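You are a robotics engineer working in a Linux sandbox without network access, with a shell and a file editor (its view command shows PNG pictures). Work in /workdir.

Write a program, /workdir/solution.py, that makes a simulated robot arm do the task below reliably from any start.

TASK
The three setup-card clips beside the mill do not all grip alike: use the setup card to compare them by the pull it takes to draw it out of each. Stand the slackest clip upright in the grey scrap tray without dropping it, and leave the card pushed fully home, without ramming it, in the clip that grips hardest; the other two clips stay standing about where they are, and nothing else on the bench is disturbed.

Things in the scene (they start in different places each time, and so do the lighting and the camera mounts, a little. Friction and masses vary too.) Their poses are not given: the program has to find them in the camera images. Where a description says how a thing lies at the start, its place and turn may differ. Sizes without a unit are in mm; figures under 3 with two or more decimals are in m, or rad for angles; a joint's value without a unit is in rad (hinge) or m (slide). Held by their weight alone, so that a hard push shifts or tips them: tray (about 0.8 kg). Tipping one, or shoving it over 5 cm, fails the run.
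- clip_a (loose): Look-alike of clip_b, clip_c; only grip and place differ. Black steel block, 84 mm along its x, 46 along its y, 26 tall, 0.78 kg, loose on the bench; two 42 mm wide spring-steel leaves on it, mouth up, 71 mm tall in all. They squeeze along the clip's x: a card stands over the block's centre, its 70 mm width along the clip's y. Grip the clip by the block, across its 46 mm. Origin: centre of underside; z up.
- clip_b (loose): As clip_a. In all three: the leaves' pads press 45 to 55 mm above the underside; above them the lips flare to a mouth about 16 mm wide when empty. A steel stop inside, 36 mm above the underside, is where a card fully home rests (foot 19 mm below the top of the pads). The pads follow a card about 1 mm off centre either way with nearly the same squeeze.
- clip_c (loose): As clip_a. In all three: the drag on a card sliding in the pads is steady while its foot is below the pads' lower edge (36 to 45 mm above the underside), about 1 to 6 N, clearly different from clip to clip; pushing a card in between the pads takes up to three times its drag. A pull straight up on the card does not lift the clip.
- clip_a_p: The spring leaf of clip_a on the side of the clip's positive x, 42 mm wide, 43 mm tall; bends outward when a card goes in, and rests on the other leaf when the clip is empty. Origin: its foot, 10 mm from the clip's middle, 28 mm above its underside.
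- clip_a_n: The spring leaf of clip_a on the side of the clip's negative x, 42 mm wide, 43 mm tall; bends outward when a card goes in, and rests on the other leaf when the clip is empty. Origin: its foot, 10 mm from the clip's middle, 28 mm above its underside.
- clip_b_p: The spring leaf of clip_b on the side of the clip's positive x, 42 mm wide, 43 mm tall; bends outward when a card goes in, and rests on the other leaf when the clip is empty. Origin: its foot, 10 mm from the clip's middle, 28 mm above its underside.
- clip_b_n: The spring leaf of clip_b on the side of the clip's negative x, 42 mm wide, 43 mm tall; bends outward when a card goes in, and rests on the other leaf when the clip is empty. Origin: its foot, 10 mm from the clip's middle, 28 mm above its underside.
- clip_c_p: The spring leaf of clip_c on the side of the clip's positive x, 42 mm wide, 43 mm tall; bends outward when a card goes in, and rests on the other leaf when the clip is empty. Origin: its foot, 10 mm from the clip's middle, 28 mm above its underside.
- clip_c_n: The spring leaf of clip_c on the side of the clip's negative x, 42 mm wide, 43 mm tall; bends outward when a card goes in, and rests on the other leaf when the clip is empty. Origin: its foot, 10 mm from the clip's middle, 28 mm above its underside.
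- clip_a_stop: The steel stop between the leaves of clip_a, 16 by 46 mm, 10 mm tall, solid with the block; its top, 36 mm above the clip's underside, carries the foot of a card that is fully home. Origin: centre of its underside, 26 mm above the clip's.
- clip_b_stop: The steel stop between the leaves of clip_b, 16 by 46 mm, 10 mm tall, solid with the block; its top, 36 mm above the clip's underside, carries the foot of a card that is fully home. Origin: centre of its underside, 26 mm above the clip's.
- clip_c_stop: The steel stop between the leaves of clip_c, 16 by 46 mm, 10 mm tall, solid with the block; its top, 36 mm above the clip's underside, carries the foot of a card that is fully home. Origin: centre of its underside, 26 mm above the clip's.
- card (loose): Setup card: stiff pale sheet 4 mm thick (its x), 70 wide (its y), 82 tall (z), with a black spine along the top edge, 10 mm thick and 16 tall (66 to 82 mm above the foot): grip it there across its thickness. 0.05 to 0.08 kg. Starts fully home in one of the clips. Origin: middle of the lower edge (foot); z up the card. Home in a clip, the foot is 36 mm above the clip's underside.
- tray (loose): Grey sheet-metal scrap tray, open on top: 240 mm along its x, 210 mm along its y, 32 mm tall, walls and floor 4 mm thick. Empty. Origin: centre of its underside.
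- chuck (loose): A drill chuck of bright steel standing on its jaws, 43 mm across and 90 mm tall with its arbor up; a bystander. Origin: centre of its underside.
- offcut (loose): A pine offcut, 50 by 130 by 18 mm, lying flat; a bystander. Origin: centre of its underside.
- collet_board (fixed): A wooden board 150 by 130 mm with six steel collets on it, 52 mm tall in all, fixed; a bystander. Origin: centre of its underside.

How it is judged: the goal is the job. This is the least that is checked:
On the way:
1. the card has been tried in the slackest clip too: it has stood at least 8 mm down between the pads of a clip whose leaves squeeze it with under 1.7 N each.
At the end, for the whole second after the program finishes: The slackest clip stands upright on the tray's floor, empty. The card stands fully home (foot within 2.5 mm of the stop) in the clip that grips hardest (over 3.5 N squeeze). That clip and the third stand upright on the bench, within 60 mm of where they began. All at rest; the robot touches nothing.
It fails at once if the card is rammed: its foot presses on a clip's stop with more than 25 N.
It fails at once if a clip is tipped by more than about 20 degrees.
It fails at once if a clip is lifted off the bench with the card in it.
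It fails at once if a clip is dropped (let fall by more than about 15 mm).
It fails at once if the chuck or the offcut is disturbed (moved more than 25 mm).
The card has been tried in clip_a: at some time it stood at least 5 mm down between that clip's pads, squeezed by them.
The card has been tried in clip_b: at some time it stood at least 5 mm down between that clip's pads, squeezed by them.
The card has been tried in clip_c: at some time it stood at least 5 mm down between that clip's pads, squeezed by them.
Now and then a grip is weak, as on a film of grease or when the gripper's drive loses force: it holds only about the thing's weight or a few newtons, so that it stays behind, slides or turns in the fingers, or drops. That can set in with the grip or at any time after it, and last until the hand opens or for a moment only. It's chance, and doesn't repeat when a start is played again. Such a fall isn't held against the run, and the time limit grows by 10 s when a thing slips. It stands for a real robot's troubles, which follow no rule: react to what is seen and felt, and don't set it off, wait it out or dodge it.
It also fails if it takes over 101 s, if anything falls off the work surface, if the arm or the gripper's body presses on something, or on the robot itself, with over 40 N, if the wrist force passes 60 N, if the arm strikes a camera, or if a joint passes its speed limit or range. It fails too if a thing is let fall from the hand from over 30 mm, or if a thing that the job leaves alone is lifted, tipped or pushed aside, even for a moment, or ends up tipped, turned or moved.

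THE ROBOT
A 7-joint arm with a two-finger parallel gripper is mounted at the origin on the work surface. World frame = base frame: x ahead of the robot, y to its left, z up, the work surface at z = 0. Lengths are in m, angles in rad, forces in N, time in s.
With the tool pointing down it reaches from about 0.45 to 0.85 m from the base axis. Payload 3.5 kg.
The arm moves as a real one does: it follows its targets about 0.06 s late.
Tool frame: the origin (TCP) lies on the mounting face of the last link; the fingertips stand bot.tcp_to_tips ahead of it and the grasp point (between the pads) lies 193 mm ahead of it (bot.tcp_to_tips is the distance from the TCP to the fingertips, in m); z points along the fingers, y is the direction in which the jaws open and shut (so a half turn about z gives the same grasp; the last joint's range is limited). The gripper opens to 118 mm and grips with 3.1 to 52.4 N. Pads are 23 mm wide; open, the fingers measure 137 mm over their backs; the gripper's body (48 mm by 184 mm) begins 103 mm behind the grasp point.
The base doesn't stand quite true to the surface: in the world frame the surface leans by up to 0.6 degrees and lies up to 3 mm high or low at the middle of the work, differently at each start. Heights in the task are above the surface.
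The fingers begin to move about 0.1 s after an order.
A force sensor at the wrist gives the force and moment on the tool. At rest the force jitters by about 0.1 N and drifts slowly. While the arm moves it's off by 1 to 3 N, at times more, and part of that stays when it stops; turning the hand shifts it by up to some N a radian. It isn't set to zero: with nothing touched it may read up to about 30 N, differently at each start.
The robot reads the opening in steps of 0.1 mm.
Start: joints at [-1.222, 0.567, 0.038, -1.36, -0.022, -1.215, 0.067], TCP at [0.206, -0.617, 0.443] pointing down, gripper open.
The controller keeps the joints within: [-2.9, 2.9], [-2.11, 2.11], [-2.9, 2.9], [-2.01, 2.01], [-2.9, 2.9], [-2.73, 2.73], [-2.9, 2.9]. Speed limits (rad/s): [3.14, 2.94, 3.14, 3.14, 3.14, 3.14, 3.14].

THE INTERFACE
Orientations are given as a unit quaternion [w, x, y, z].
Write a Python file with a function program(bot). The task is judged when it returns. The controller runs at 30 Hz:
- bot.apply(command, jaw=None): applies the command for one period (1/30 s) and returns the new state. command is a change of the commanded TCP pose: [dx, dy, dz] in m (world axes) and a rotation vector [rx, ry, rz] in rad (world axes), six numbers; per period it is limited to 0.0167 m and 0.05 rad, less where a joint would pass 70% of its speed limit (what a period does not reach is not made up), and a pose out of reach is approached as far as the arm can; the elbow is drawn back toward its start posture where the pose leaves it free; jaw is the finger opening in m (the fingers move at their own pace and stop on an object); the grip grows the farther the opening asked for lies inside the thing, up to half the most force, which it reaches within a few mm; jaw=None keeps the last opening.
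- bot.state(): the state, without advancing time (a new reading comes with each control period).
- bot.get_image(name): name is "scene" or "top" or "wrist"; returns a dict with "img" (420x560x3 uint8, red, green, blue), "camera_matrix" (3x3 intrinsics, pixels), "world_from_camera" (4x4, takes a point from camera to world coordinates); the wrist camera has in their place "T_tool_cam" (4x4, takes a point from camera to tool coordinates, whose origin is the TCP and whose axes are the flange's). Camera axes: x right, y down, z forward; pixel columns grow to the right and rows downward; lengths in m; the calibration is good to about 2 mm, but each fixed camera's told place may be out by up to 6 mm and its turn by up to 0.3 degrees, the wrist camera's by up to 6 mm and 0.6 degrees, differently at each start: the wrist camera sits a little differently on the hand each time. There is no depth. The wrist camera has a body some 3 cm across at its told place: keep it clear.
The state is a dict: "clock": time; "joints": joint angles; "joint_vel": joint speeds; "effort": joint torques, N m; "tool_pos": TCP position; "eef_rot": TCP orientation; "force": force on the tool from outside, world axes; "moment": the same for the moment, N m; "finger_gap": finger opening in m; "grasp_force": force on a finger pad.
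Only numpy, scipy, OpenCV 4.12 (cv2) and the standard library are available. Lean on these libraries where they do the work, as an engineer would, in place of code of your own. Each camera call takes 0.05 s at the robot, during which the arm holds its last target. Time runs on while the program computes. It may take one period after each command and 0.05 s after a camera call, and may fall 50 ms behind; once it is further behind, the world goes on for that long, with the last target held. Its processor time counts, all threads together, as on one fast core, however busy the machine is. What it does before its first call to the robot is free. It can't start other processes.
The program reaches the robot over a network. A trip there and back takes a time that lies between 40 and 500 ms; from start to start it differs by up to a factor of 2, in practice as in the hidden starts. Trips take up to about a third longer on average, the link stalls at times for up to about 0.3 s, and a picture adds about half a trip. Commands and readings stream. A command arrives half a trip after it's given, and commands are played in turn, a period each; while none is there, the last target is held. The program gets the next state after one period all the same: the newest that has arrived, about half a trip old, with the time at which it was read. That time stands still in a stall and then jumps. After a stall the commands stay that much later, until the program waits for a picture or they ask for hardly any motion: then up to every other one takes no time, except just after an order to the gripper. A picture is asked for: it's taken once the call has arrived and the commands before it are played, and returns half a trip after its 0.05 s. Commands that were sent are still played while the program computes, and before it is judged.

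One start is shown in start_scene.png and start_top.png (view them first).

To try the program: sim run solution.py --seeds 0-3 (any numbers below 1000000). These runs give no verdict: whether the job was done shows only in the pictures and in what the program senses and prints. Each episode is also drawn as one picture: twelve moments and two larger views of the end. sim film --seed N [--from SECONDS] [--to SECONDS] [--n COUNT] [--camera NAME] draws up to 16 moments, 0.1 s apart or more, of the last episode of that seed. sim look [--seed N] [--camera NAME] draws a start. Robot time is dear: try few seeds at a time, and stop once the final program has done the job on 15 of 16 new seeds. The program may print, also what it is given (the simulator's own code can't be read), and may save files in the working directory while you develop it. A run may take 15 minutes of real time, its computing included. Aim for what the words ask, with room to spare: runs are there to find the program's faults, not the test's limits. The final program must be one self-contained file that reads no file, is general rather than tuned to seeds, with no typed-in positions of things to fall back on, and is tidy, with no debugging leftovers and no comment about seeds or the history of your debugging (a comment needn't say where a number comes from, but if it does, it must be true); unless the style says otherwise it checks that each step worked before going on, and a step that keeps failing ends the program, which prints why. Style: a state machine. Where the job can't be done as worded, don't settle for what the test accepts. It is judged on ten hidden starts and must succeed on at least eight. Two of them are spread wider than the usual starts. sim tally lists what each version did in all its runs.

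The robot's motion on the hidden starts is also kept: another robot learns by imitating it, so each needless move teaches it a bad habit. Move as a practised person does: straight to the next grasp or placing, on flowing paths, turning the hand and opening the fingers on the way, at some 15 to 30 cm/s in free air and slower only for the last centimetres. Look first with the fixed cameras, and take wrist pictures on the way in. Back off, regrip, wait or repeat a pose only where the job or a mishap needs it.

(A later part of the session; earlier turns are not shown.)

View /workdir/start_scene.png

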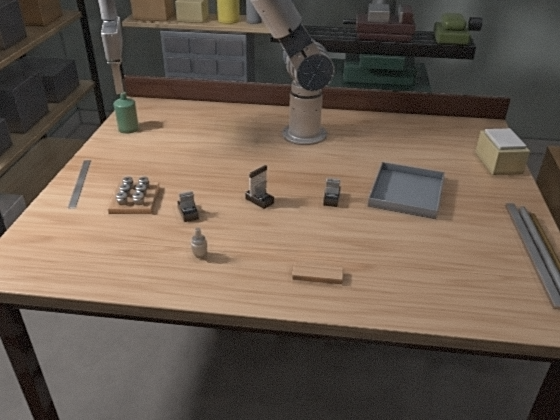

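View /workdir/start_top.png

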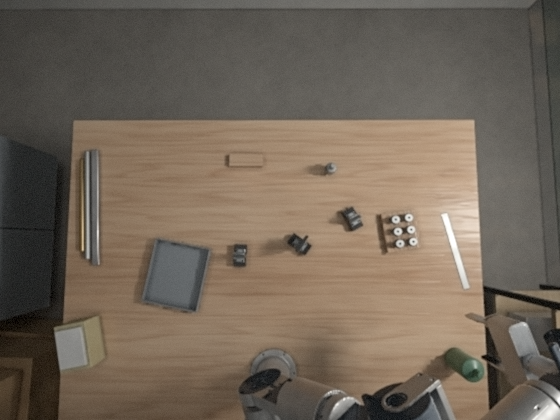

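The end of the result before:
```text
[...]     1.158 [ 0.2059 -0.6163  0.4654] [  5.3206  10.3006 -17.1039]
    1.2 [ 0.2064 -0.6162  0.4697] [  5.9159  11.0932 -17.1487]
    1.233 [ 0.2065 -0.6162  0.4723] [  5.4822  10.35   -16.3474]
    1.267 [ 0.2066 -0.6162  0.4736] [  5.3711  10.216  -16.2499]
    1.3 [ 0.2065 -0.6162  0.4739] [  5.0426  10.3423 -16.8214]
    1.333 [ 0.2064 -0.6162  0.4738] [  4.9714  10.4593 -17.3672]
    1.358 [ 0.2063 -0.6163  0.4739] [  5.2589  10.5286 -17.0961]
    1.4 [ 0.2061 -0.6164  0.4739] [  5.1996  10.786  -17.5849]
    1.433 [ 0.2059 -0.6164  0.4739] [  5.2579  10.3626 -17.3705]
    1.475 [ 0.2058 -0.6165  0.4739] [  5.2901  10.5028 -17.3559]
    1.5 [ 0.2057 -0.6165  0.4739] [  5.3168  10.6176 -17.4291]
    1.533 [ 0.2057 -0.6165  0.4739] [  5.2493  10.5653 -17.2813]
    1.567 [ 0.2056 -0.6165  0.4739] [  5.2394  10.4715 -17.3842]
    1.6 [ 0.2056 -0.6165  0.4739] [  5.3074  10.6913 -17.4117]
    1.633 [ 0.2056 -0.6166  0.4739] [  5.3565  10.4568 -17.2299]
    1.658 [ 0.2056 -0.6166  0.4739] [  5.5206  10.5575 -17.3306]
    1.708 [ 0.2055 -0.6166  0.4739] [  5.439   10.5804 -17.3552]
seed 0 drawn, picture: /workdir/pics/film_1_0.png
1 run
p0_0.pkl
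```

```bash
cd /workdir; mkdir -p L; for s in $(seq 0 23); do p=$(sim look --seed $s --camera top | awk '{print $2}'); mv $p L/top_$s.png; p=$(sim look --seed $s --camera scene | awk '{print $2}'); mv $p L/scene_$s.png; done; python3 -c "
import cv2,numpy as np
im=[cv2.resize(cv2.imread(f'L/top_{i}.png')[130:340,110:450],None,fx=1.5,fy=1.5,interpolation=cv2.INTER_CUBIC) for i in range(20)]
cv2.imwrite('m.png',np.vstack([np.hstack(im[4*k:4*k+4]) for k in range(5)]))"
```

View /workdir/m.png

View /workdir/pics/film_1_0.png

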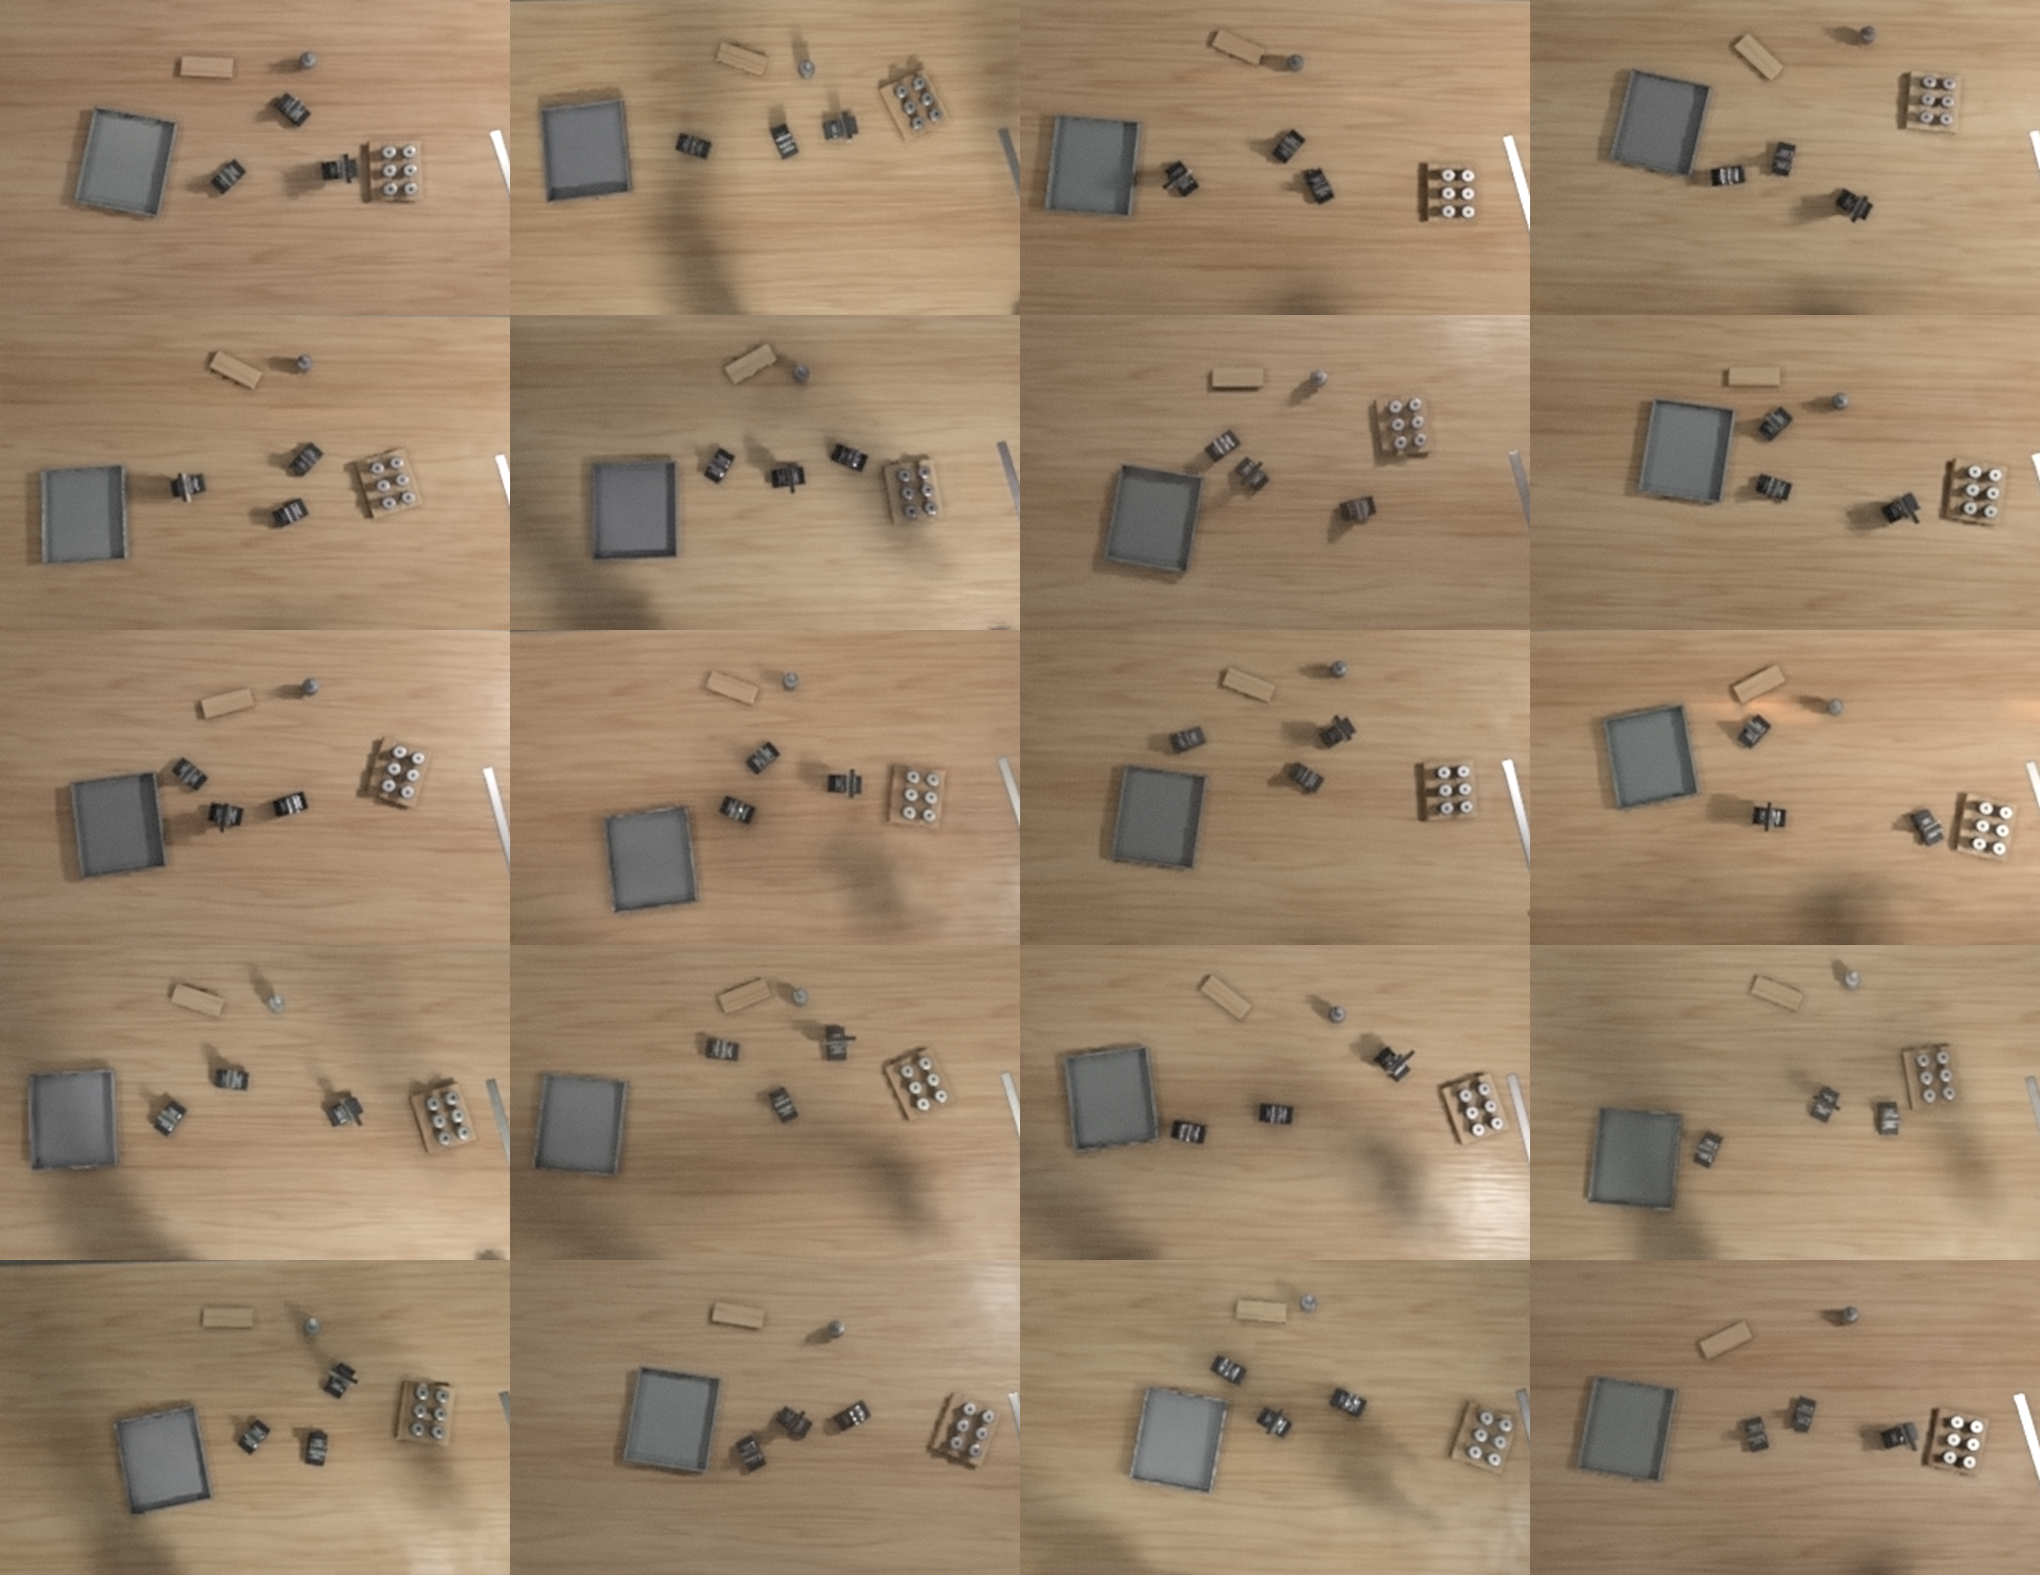

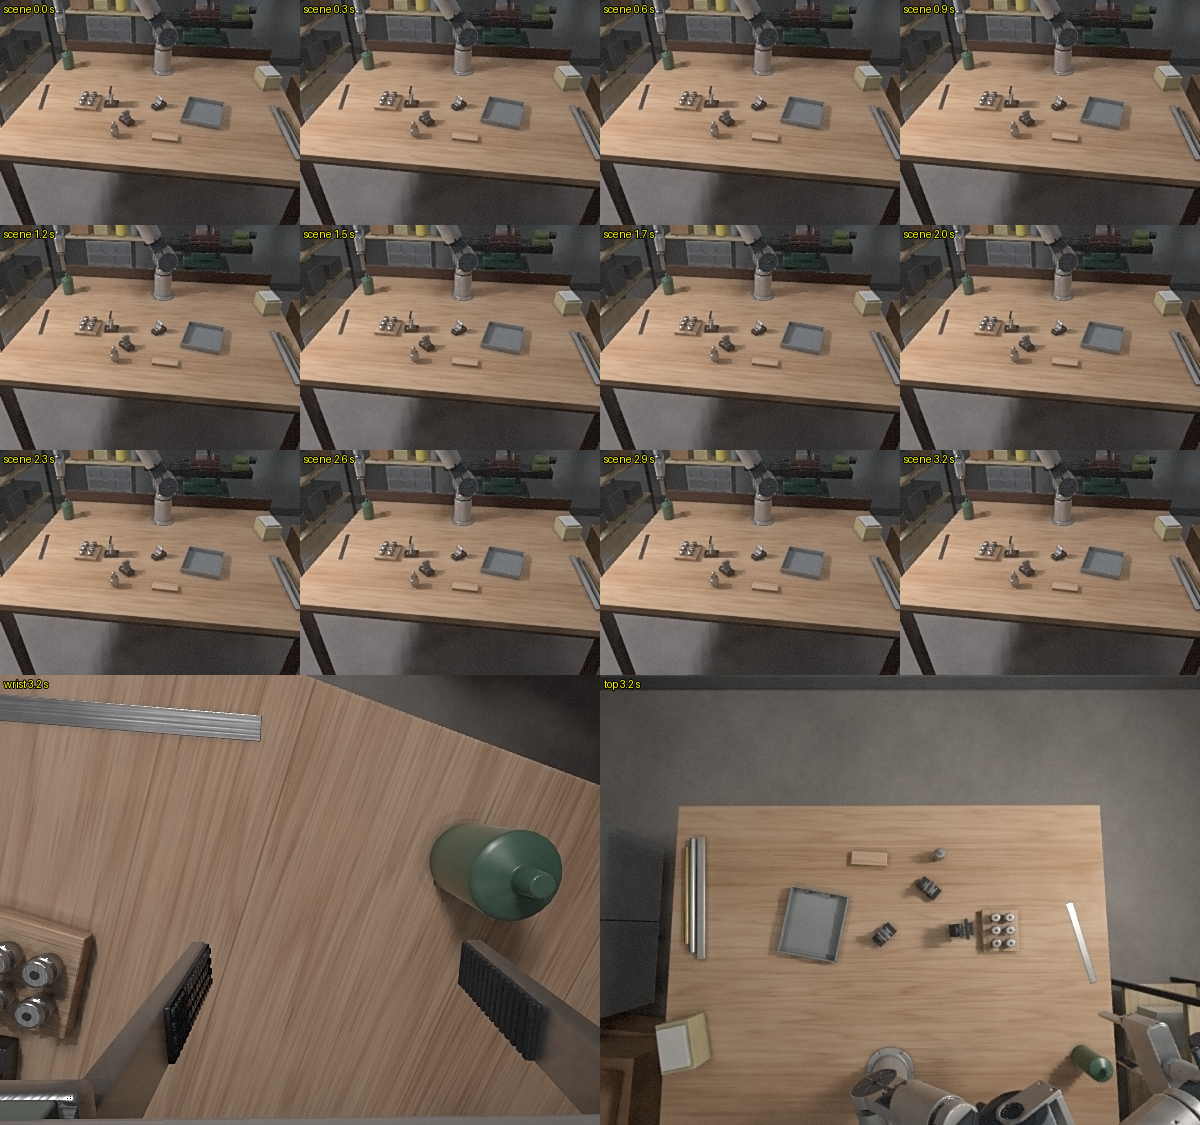

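```bash
cd /workdir; cat > t1.py <<'E'
import cv2,numpy as np,pickle
def grey(im):
    f=cv2.GaussianBlur(im.astype(np.float32),(0,0),0.7)
    c=(f[...,2]-f[...,0])/(f[...,2]+f[...,0]+10)
    return np.clip(c*700,0,255).astype(np.uint8)
rows=[]
for i in (0,6,11,14,15,17):
    a=cv2.imread(f'L/top_{i}.png')[130:340,110:450]; b=cv2.imread(f'L/scene_{i}.png')[110:320,110:450]
    rows.append(np.hstack([a,cv2.cvtColor(grey(a),8),b,cv2.cvtColor(grey(b),8)]))
cv2.imwrite('m.png',cv2.resize(np.vstack(rows),None,fx=1.4,fy=1.4))
D=pickle.load(open('d/p0_0.pkl','rb'))
print(np.abs(D['top']['img'][...,::-1].astype(int)-cv2.imread('L/top_0.png')).mean())
K=D['top']['camera_matrix'];T=D['top']['world_from_camera']
for u,v in [(228,177),(293,110),(338,169),(127,162)]:
    d=T[:3,:3]@np.linalg.solve(K,[u/1.5+110,v/1.5+130,1]); print(T[:3,3]+d*(0.03-T[2,3])/d[2])
E
python3 t1.py
```

View /workdir/m.png

```text
2.3131519274376418
[0.48400489 0.02016819 0.03      ]
[ 0.65038862 -0.14387581  0.03      ]
[ 0.50178584 -0.25339302  0.03      ]
[0.52302288 0.27192001 0.03      ]
```

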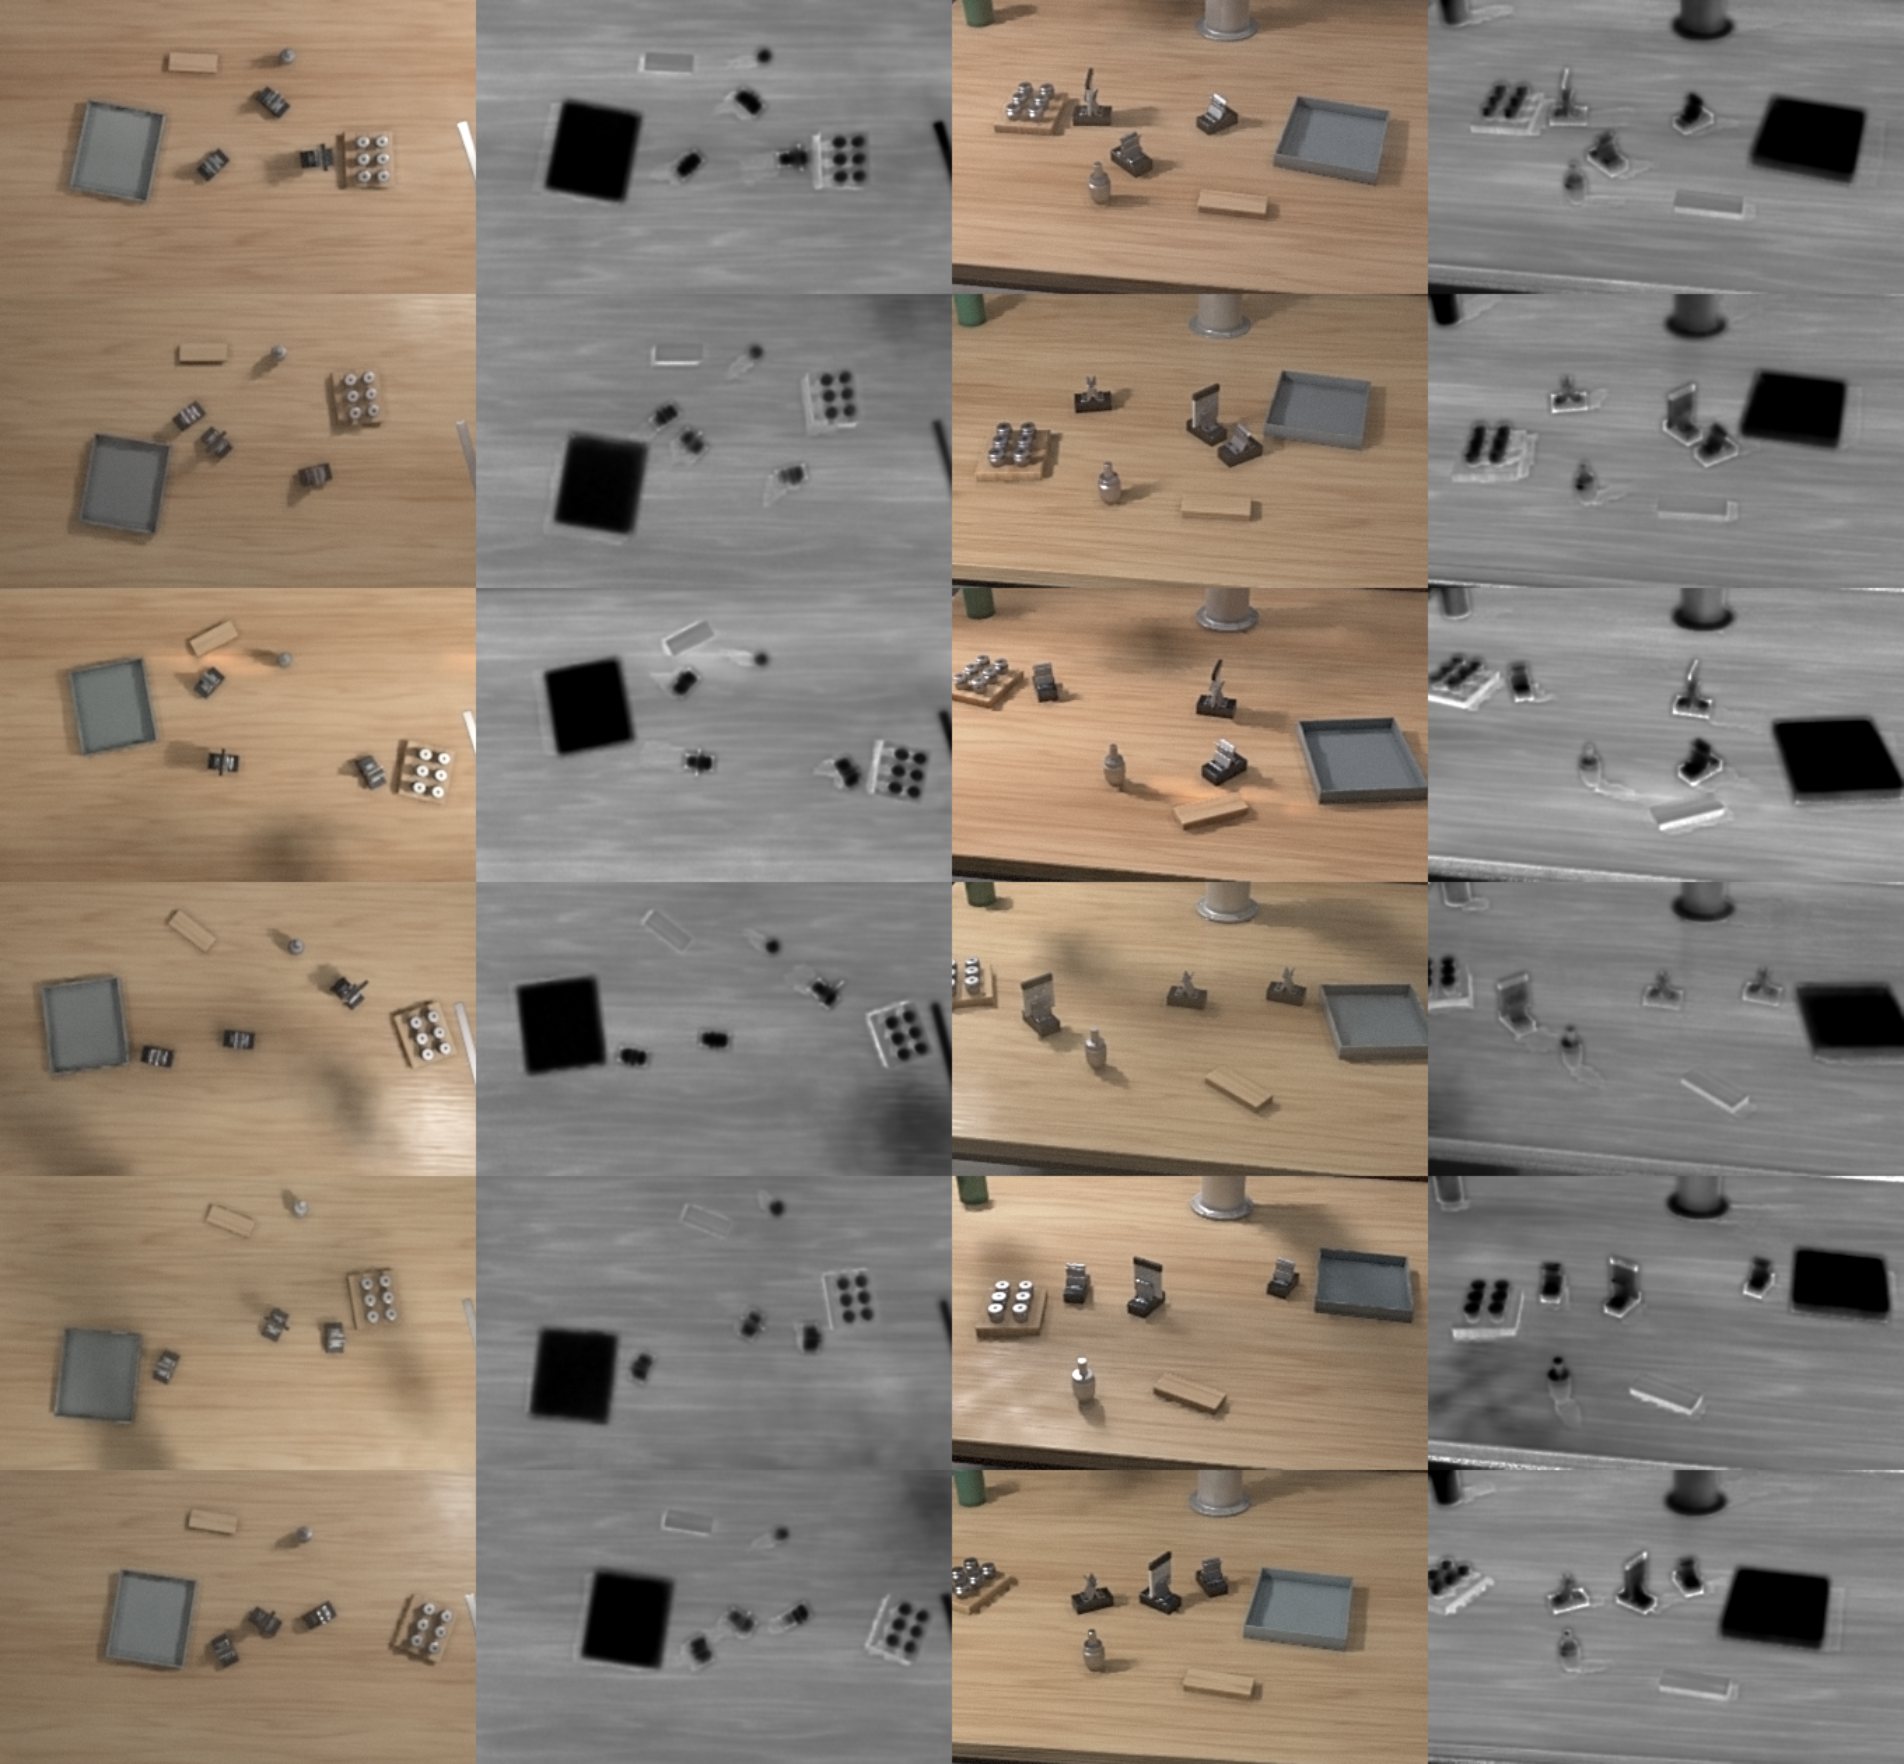

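```bash
cd /workdir; cat > pl.py <<'E'
import numpy as np, pickle
from scipy.spatial.transform import Rotation as Rot
def R_of(s): q=s['eef_rot']; return Rot.from_quat([q[1],q[2],q[3],q[0]])
def down(yaw): return Rot.from_euler('z',yaw)*Rot.from_euler('x',np.pi)
class A:
    def __init__(s,bot):
        s.b=bot; st=bot.state(); s.p=st['tool_pos'].copy(); s.R=R_of(st); s.log=[]; s.pics=[]; s.tag=''
        x=s.R.as_matrix()[:,0]; s.yaw=np.arctan2(x[1],x[0])
    def step(s,p,R,jaw=None):
        st=s.b.apply(np.r_[p-s.p,(R*s.R.inv()).as_rotvec()],jaw); s.p=np.array(p); s.R=R; s.log.append((s.tag,s.p.copy(),s.yaw,st)); return st
    def go(s,p,yaw,v=0.25,jaw=None,lin=False):
        p=np.array(p,float); p0=s.p.copy(); y0=s.yaw
        T=max(np.linalg.norm(p-p0)/v*(1 if lin else 1.5),abs(yaw-y0)/0.9,0.3); n=int(T*30)
        for i in range(1,n+1):
            u=i/n; u=u if lin else u*u*(3-2*u); s.yaw=y0+(yaw-y0)*u
            s.step(p0+(p-p0)*u,down(s.yaw),jaw)
    def hold(s,n,jaw=None):
        for i in range(n): s.step(s.p,s.R,jaw)
    def pic(s,n='wrist'):
        im=s.b.get_image(n); im['s']=s.b.state(); im['name']=n; im['cmd']=(s.p.copy(),s.yaw); im['i']=len(s.log); s.pics.append(im)
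E
cat pl.py > probe1.py; cat >> probe1.py <<'E'
def program(bot):
    a=A(bot); a.pic('top'); a.pic('scene'); a.pic()
    r=np.radians
    def v(p,y,jaw=None):
        a.go(p,r(y),jaw=jaw); a.hold(8); a.pic()
    v([0.46,-0.25,0.48],-30)
    v([0.50,-0.245,0.42],2,0.08)
    v([0.50,-0.245,0.36],2,0.04)
    v([0.50,-0.245,0.36],90,0.02)
    v([0.65,-0.144,0.36],140,0.01)
    v([0.65,-0.144,0.31],140,0.0)
    v([0.65,-0.144,0.36],50,0.07)
    v([0.65,-0.144,0.36],-40)
    v([0.484,0.02,0.38],-48,0.118)
    v([0.484,0.02,0.38],42)
    v([0.484,0.02,0.31],42)
    a.go([0.484,0.02,0.36],r(42)); a.hold(15)
    for sp in (0.01,0.02,0.04):
        a.tag='dn%g'%sp; a.go([0.484,0.02,0.33],r(42),sp,lin=True); a.tag='h'; a.hold(15)
        a.tag='up%g'%sp; a.go([0.484,0.02,0.36],r(42),sp,lin=True); a.tag='h'; a.hold(15)
    pickle.dump((a.log,a.pics),open('d/p1.pkl','wb'))
E
sim run probe1.py --seeds 0; python3 -c "
import cv2,numpy as np,pickle
log,P=pickle.load(open('d/p1.pkl','rb'))
im=[p['img'][...,::-1] for p in P[2:]]
cv2.imwrite('m.png',np.vstack([np.hstack(im[3*k:3*k+3]) for k in range(4)]))
np.set_printoptions(precision=4,suppress=True,linewidth=150)
for p in P: print(p['s']['clock'],p['s']['tool_pos']-p['cmd'][0],p['s']['finger_gap'],p['s']['joints'],p['s']['force'])
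"
```

View /workdir/m.png

```text
seed 0: ran (35.91 s)
  peaks (forces smoothed over 0.04 s; joint_speed as a share of its limit): {'wrist_N': 2.1, 'joint_speed': 0.39}
seed 0 drawn, picture: /workdir/pics/film_2_0.png
1 run
0.1917 [ 0. -0.  0.] 0.11787199999999999 [-1.2222  0.5674  0.0386 -1.3606 -0.022  -1.2153  0.067 ] [  5.4303  10.2873 -17.1752]
0.4417 [ 0. -0. -0.] 0.11787199999999999 [-1.2222  0.5675  0.0386 -1.3606 -0.022  -1.2153  0.067 ] [  5.2441  10.2339 -17.1572]
0.6917 [-0. -0. -0.] 0.11787199999999999 [-1.2222  0.5674  0.0386 -1.3606 -0.022  -1.2153  0.067 ] [  5.2973  10.2375 -17.1412]
3.8917 [-0.0002 -0.0001  0.0009] 0.11787199999999999 [-0.5401  0.2934  0.1368 -1.6885 -0.0451 -1.161   0.1322] [  0.9964   9.5014 -17.5223]
5.025 [-0.     -0.001   0.0015] 0.080064 [-0.5307  0.3977  0.1834 -1.6998 -0.0841 -1.0503 -0.3546] [ -1.4954   7.121  -17.5089]
5.8833 [-0.0017  0.0007 -0.0012] 0.040032 [-0.4893  0.471   0.1291 -1.769  -0.074  -0.9109 -0.3637] [ -1.1773   7.1919 -17.2652]
8.1167 [-0.0008  0.0001  0.0013] 0.020016 [-0.6081  0.4489  0.292  -1.8026 -0.1585 -0.9109 -1.8168] [  1.339   -0.6616 -17.1818]
9.7417 [-0.0004 -0.0001  0.0012] 0.010008 [-0.4057  0.6229  0.3832 -1.4969 -0.2515 -1.0724 -2.4103] [  6.2215  -1.4224 -17.2651]
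10.5667 [-0.0003 -0.     -0.0009] 0.00041699999999999994 [-0.3539  0.6837  0.2998 -1.5271 -0.2272 -0.9702 -2.4313] [  6.1878  -1.3679 -17.3473]
12.8333 [0.0005 0.0014 0.0017] 0.070056 [-0.1123  0.6884 -0.0963 -1.3806  0.072  -1.072  -1.0946] [ -1.388    2.3842 -17.0676]
15.1083 [0.0008 0.0006 0.0011] 0.070056 [-0.0156  0.7379 -0.279  -1.3354  0.21   -1.0965  0.3754] [  1.6176   9.9886 -16.8872]
17.125 [-0.0001  0.      0.0007] 0.11787199999999999 [ 0.3398  0.4257 -0.3112 -1.8377  0.1601 -0.9021  0.7929] [  3.0352  10.0878 -17.2589]
19.3917 [-0.0009 -0.001   0.0011] 0.11787199999999999 [ 0.0944  0.3479  0.0156 -1.9087 -0.0081 -0.8835 -0.6194] [ -2.0106   2.871  -17.5913]
20.325 [ 0.0006 -0.      0.0004] 0.11787199999999999 [ 0.1341  0.463  -0.0351 -1.9668  0.0249 -0.7112 -0.6492] [ -1.6146   3.1201 -17.2613]
```

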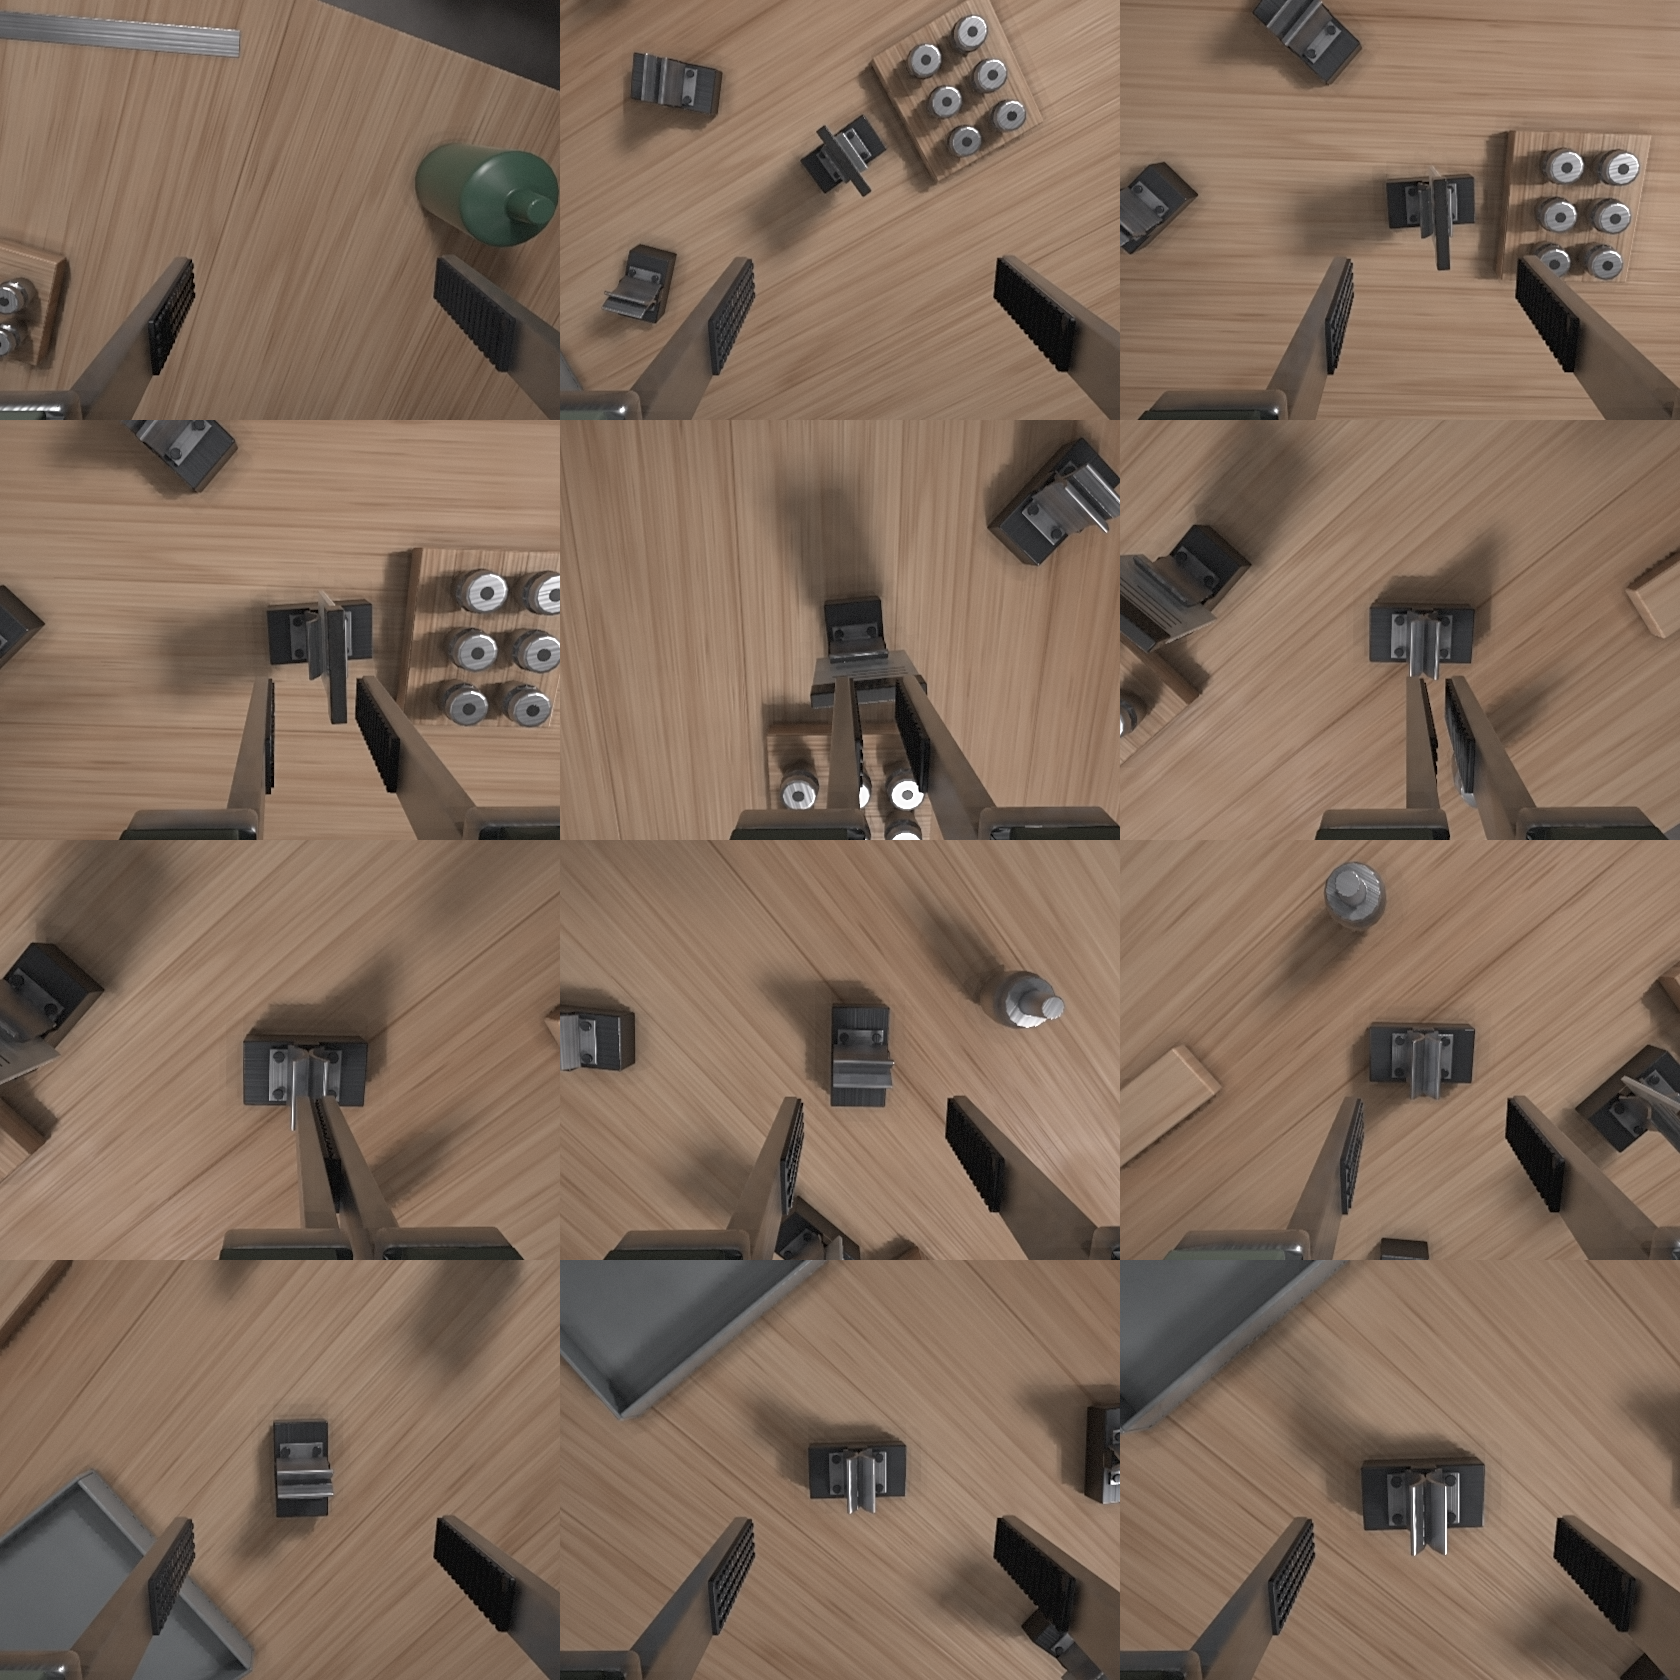

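```bash
cd /workdir; cat > plot.py <<'E'
import cv2,numpy as np
def plot(panels,fn,W=1700,H=260):
    out=[]
    for title,x,ys in panels:
        im=np.full((H,W,3),255,np.uint8); ys=np.array(ys,float); ys=ys.reshape(len(x),-1); x=np.array(x)
        lo,hi=np.nanmin(ys),np.nanmax(ys); hi+=1e-9
        X=lambda v:60+(v-x.min())/(x.max()-x.min())*(W-70); Y=lambda v:H-20-(v-lo)/(hi-lo)*(H-40)
        def ticks(a,b,n):
            st=10**np.floor(np.log10((b-a)/n)); st*=[k for k in (1,2,5,10) if (b-a)/(st*k)<=n][0]; return np.arange(np.ceil(a/st)*st,b,st)
        for t in ticks(lo,hi,10): cv2.line(im,(60,int(Y(t))),(W,int(Y(t))),(220,)*3); cv2.putText(im,'%.4g'%round(t,6),(2,int(Y(t))+4),0,0.4,(0,0,0))
        for t in ticks(x.min(),x.max(),30): cv2.line(im,(int(X(t)),0),(int(X(t)),H-20),(220,)*3); cv2.putText(im,'%.4g'%t,(int(X(t))-8,H-5),0,0.4,(0,0,0))
        for k in range(ys.shape[1]): cv2.polylines(im,[np.c_[X(x),Y(ys[:,k])].astype(np.int32)],False,[(0,0,220),(0,150,0),(220,0,0),(0,0,0)][k%4],1,cv2.LINE_AA)
        cv2.putText(im,title,(70,14),0,0.5,(0,0,0)); out.append(im)
    cv2.imwrite(fn,np.vstack(out))
E
cat > t2.py <<'E'
from pl import *; from plot import *
log,P=pickle.load(open('d/p1.pkl','rb'))
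t=np.array([l[3]['clock'] for l in log]); c=np.array([l[1] for l in log]); p=np.array([l[3]['tool_pos'] for l in log]); f=np.array([l[3]['force'] for l in log])
e=np.array([(R_of(l[3])*down(l[2]).inv()).as_rotvec() for l in log])
k=t>20.4; sh=7
cs=np.r_[np.repeat(c[:1],sh,0),c[:-sh]]
plot([('err',t,np.clip((p-cs)*1e3,-6,6)),('rot',t,np.clip(np.degrees(e),-.5,.5)),('z',t[k],np.c_[p[k,2],c[k,2]]),('err',t[k],(p-cs)[k]*1e3),('f',t[k],f[k]-f[k][0]),('fz',t,f[:,2])],'m.png')
from scipy.optimize import least_squares
J=np.array([l[3]['joints'] for l in log])[::10]; PP=p[::10]
def fk(q,d):
    R=Rot.identity(); x=np.zeros(3)
    for a,s,qq,dd in zip('zyzyzyz',[1,1,1,-1,1,-1,1],q,[d[0],0,d[1],0,d[2],0,d[3]]):
        R=R*Rot.from_euler(a,s*qq); x=x+R.apply([0,0,dd])
    return x
r=least_squares(lambda d:np.concatenate([fk(q,d)-x for q,x in zip(J,PP)]),[.3,.4,.4,.2]); print(r.x,np.abs(r.fun).max())
E
python3 t2.py
```

View /workdir/m.png

```text
[-1.25263582  0.48786843  0.41063697 -1.43421465] 0.047939865351494
```

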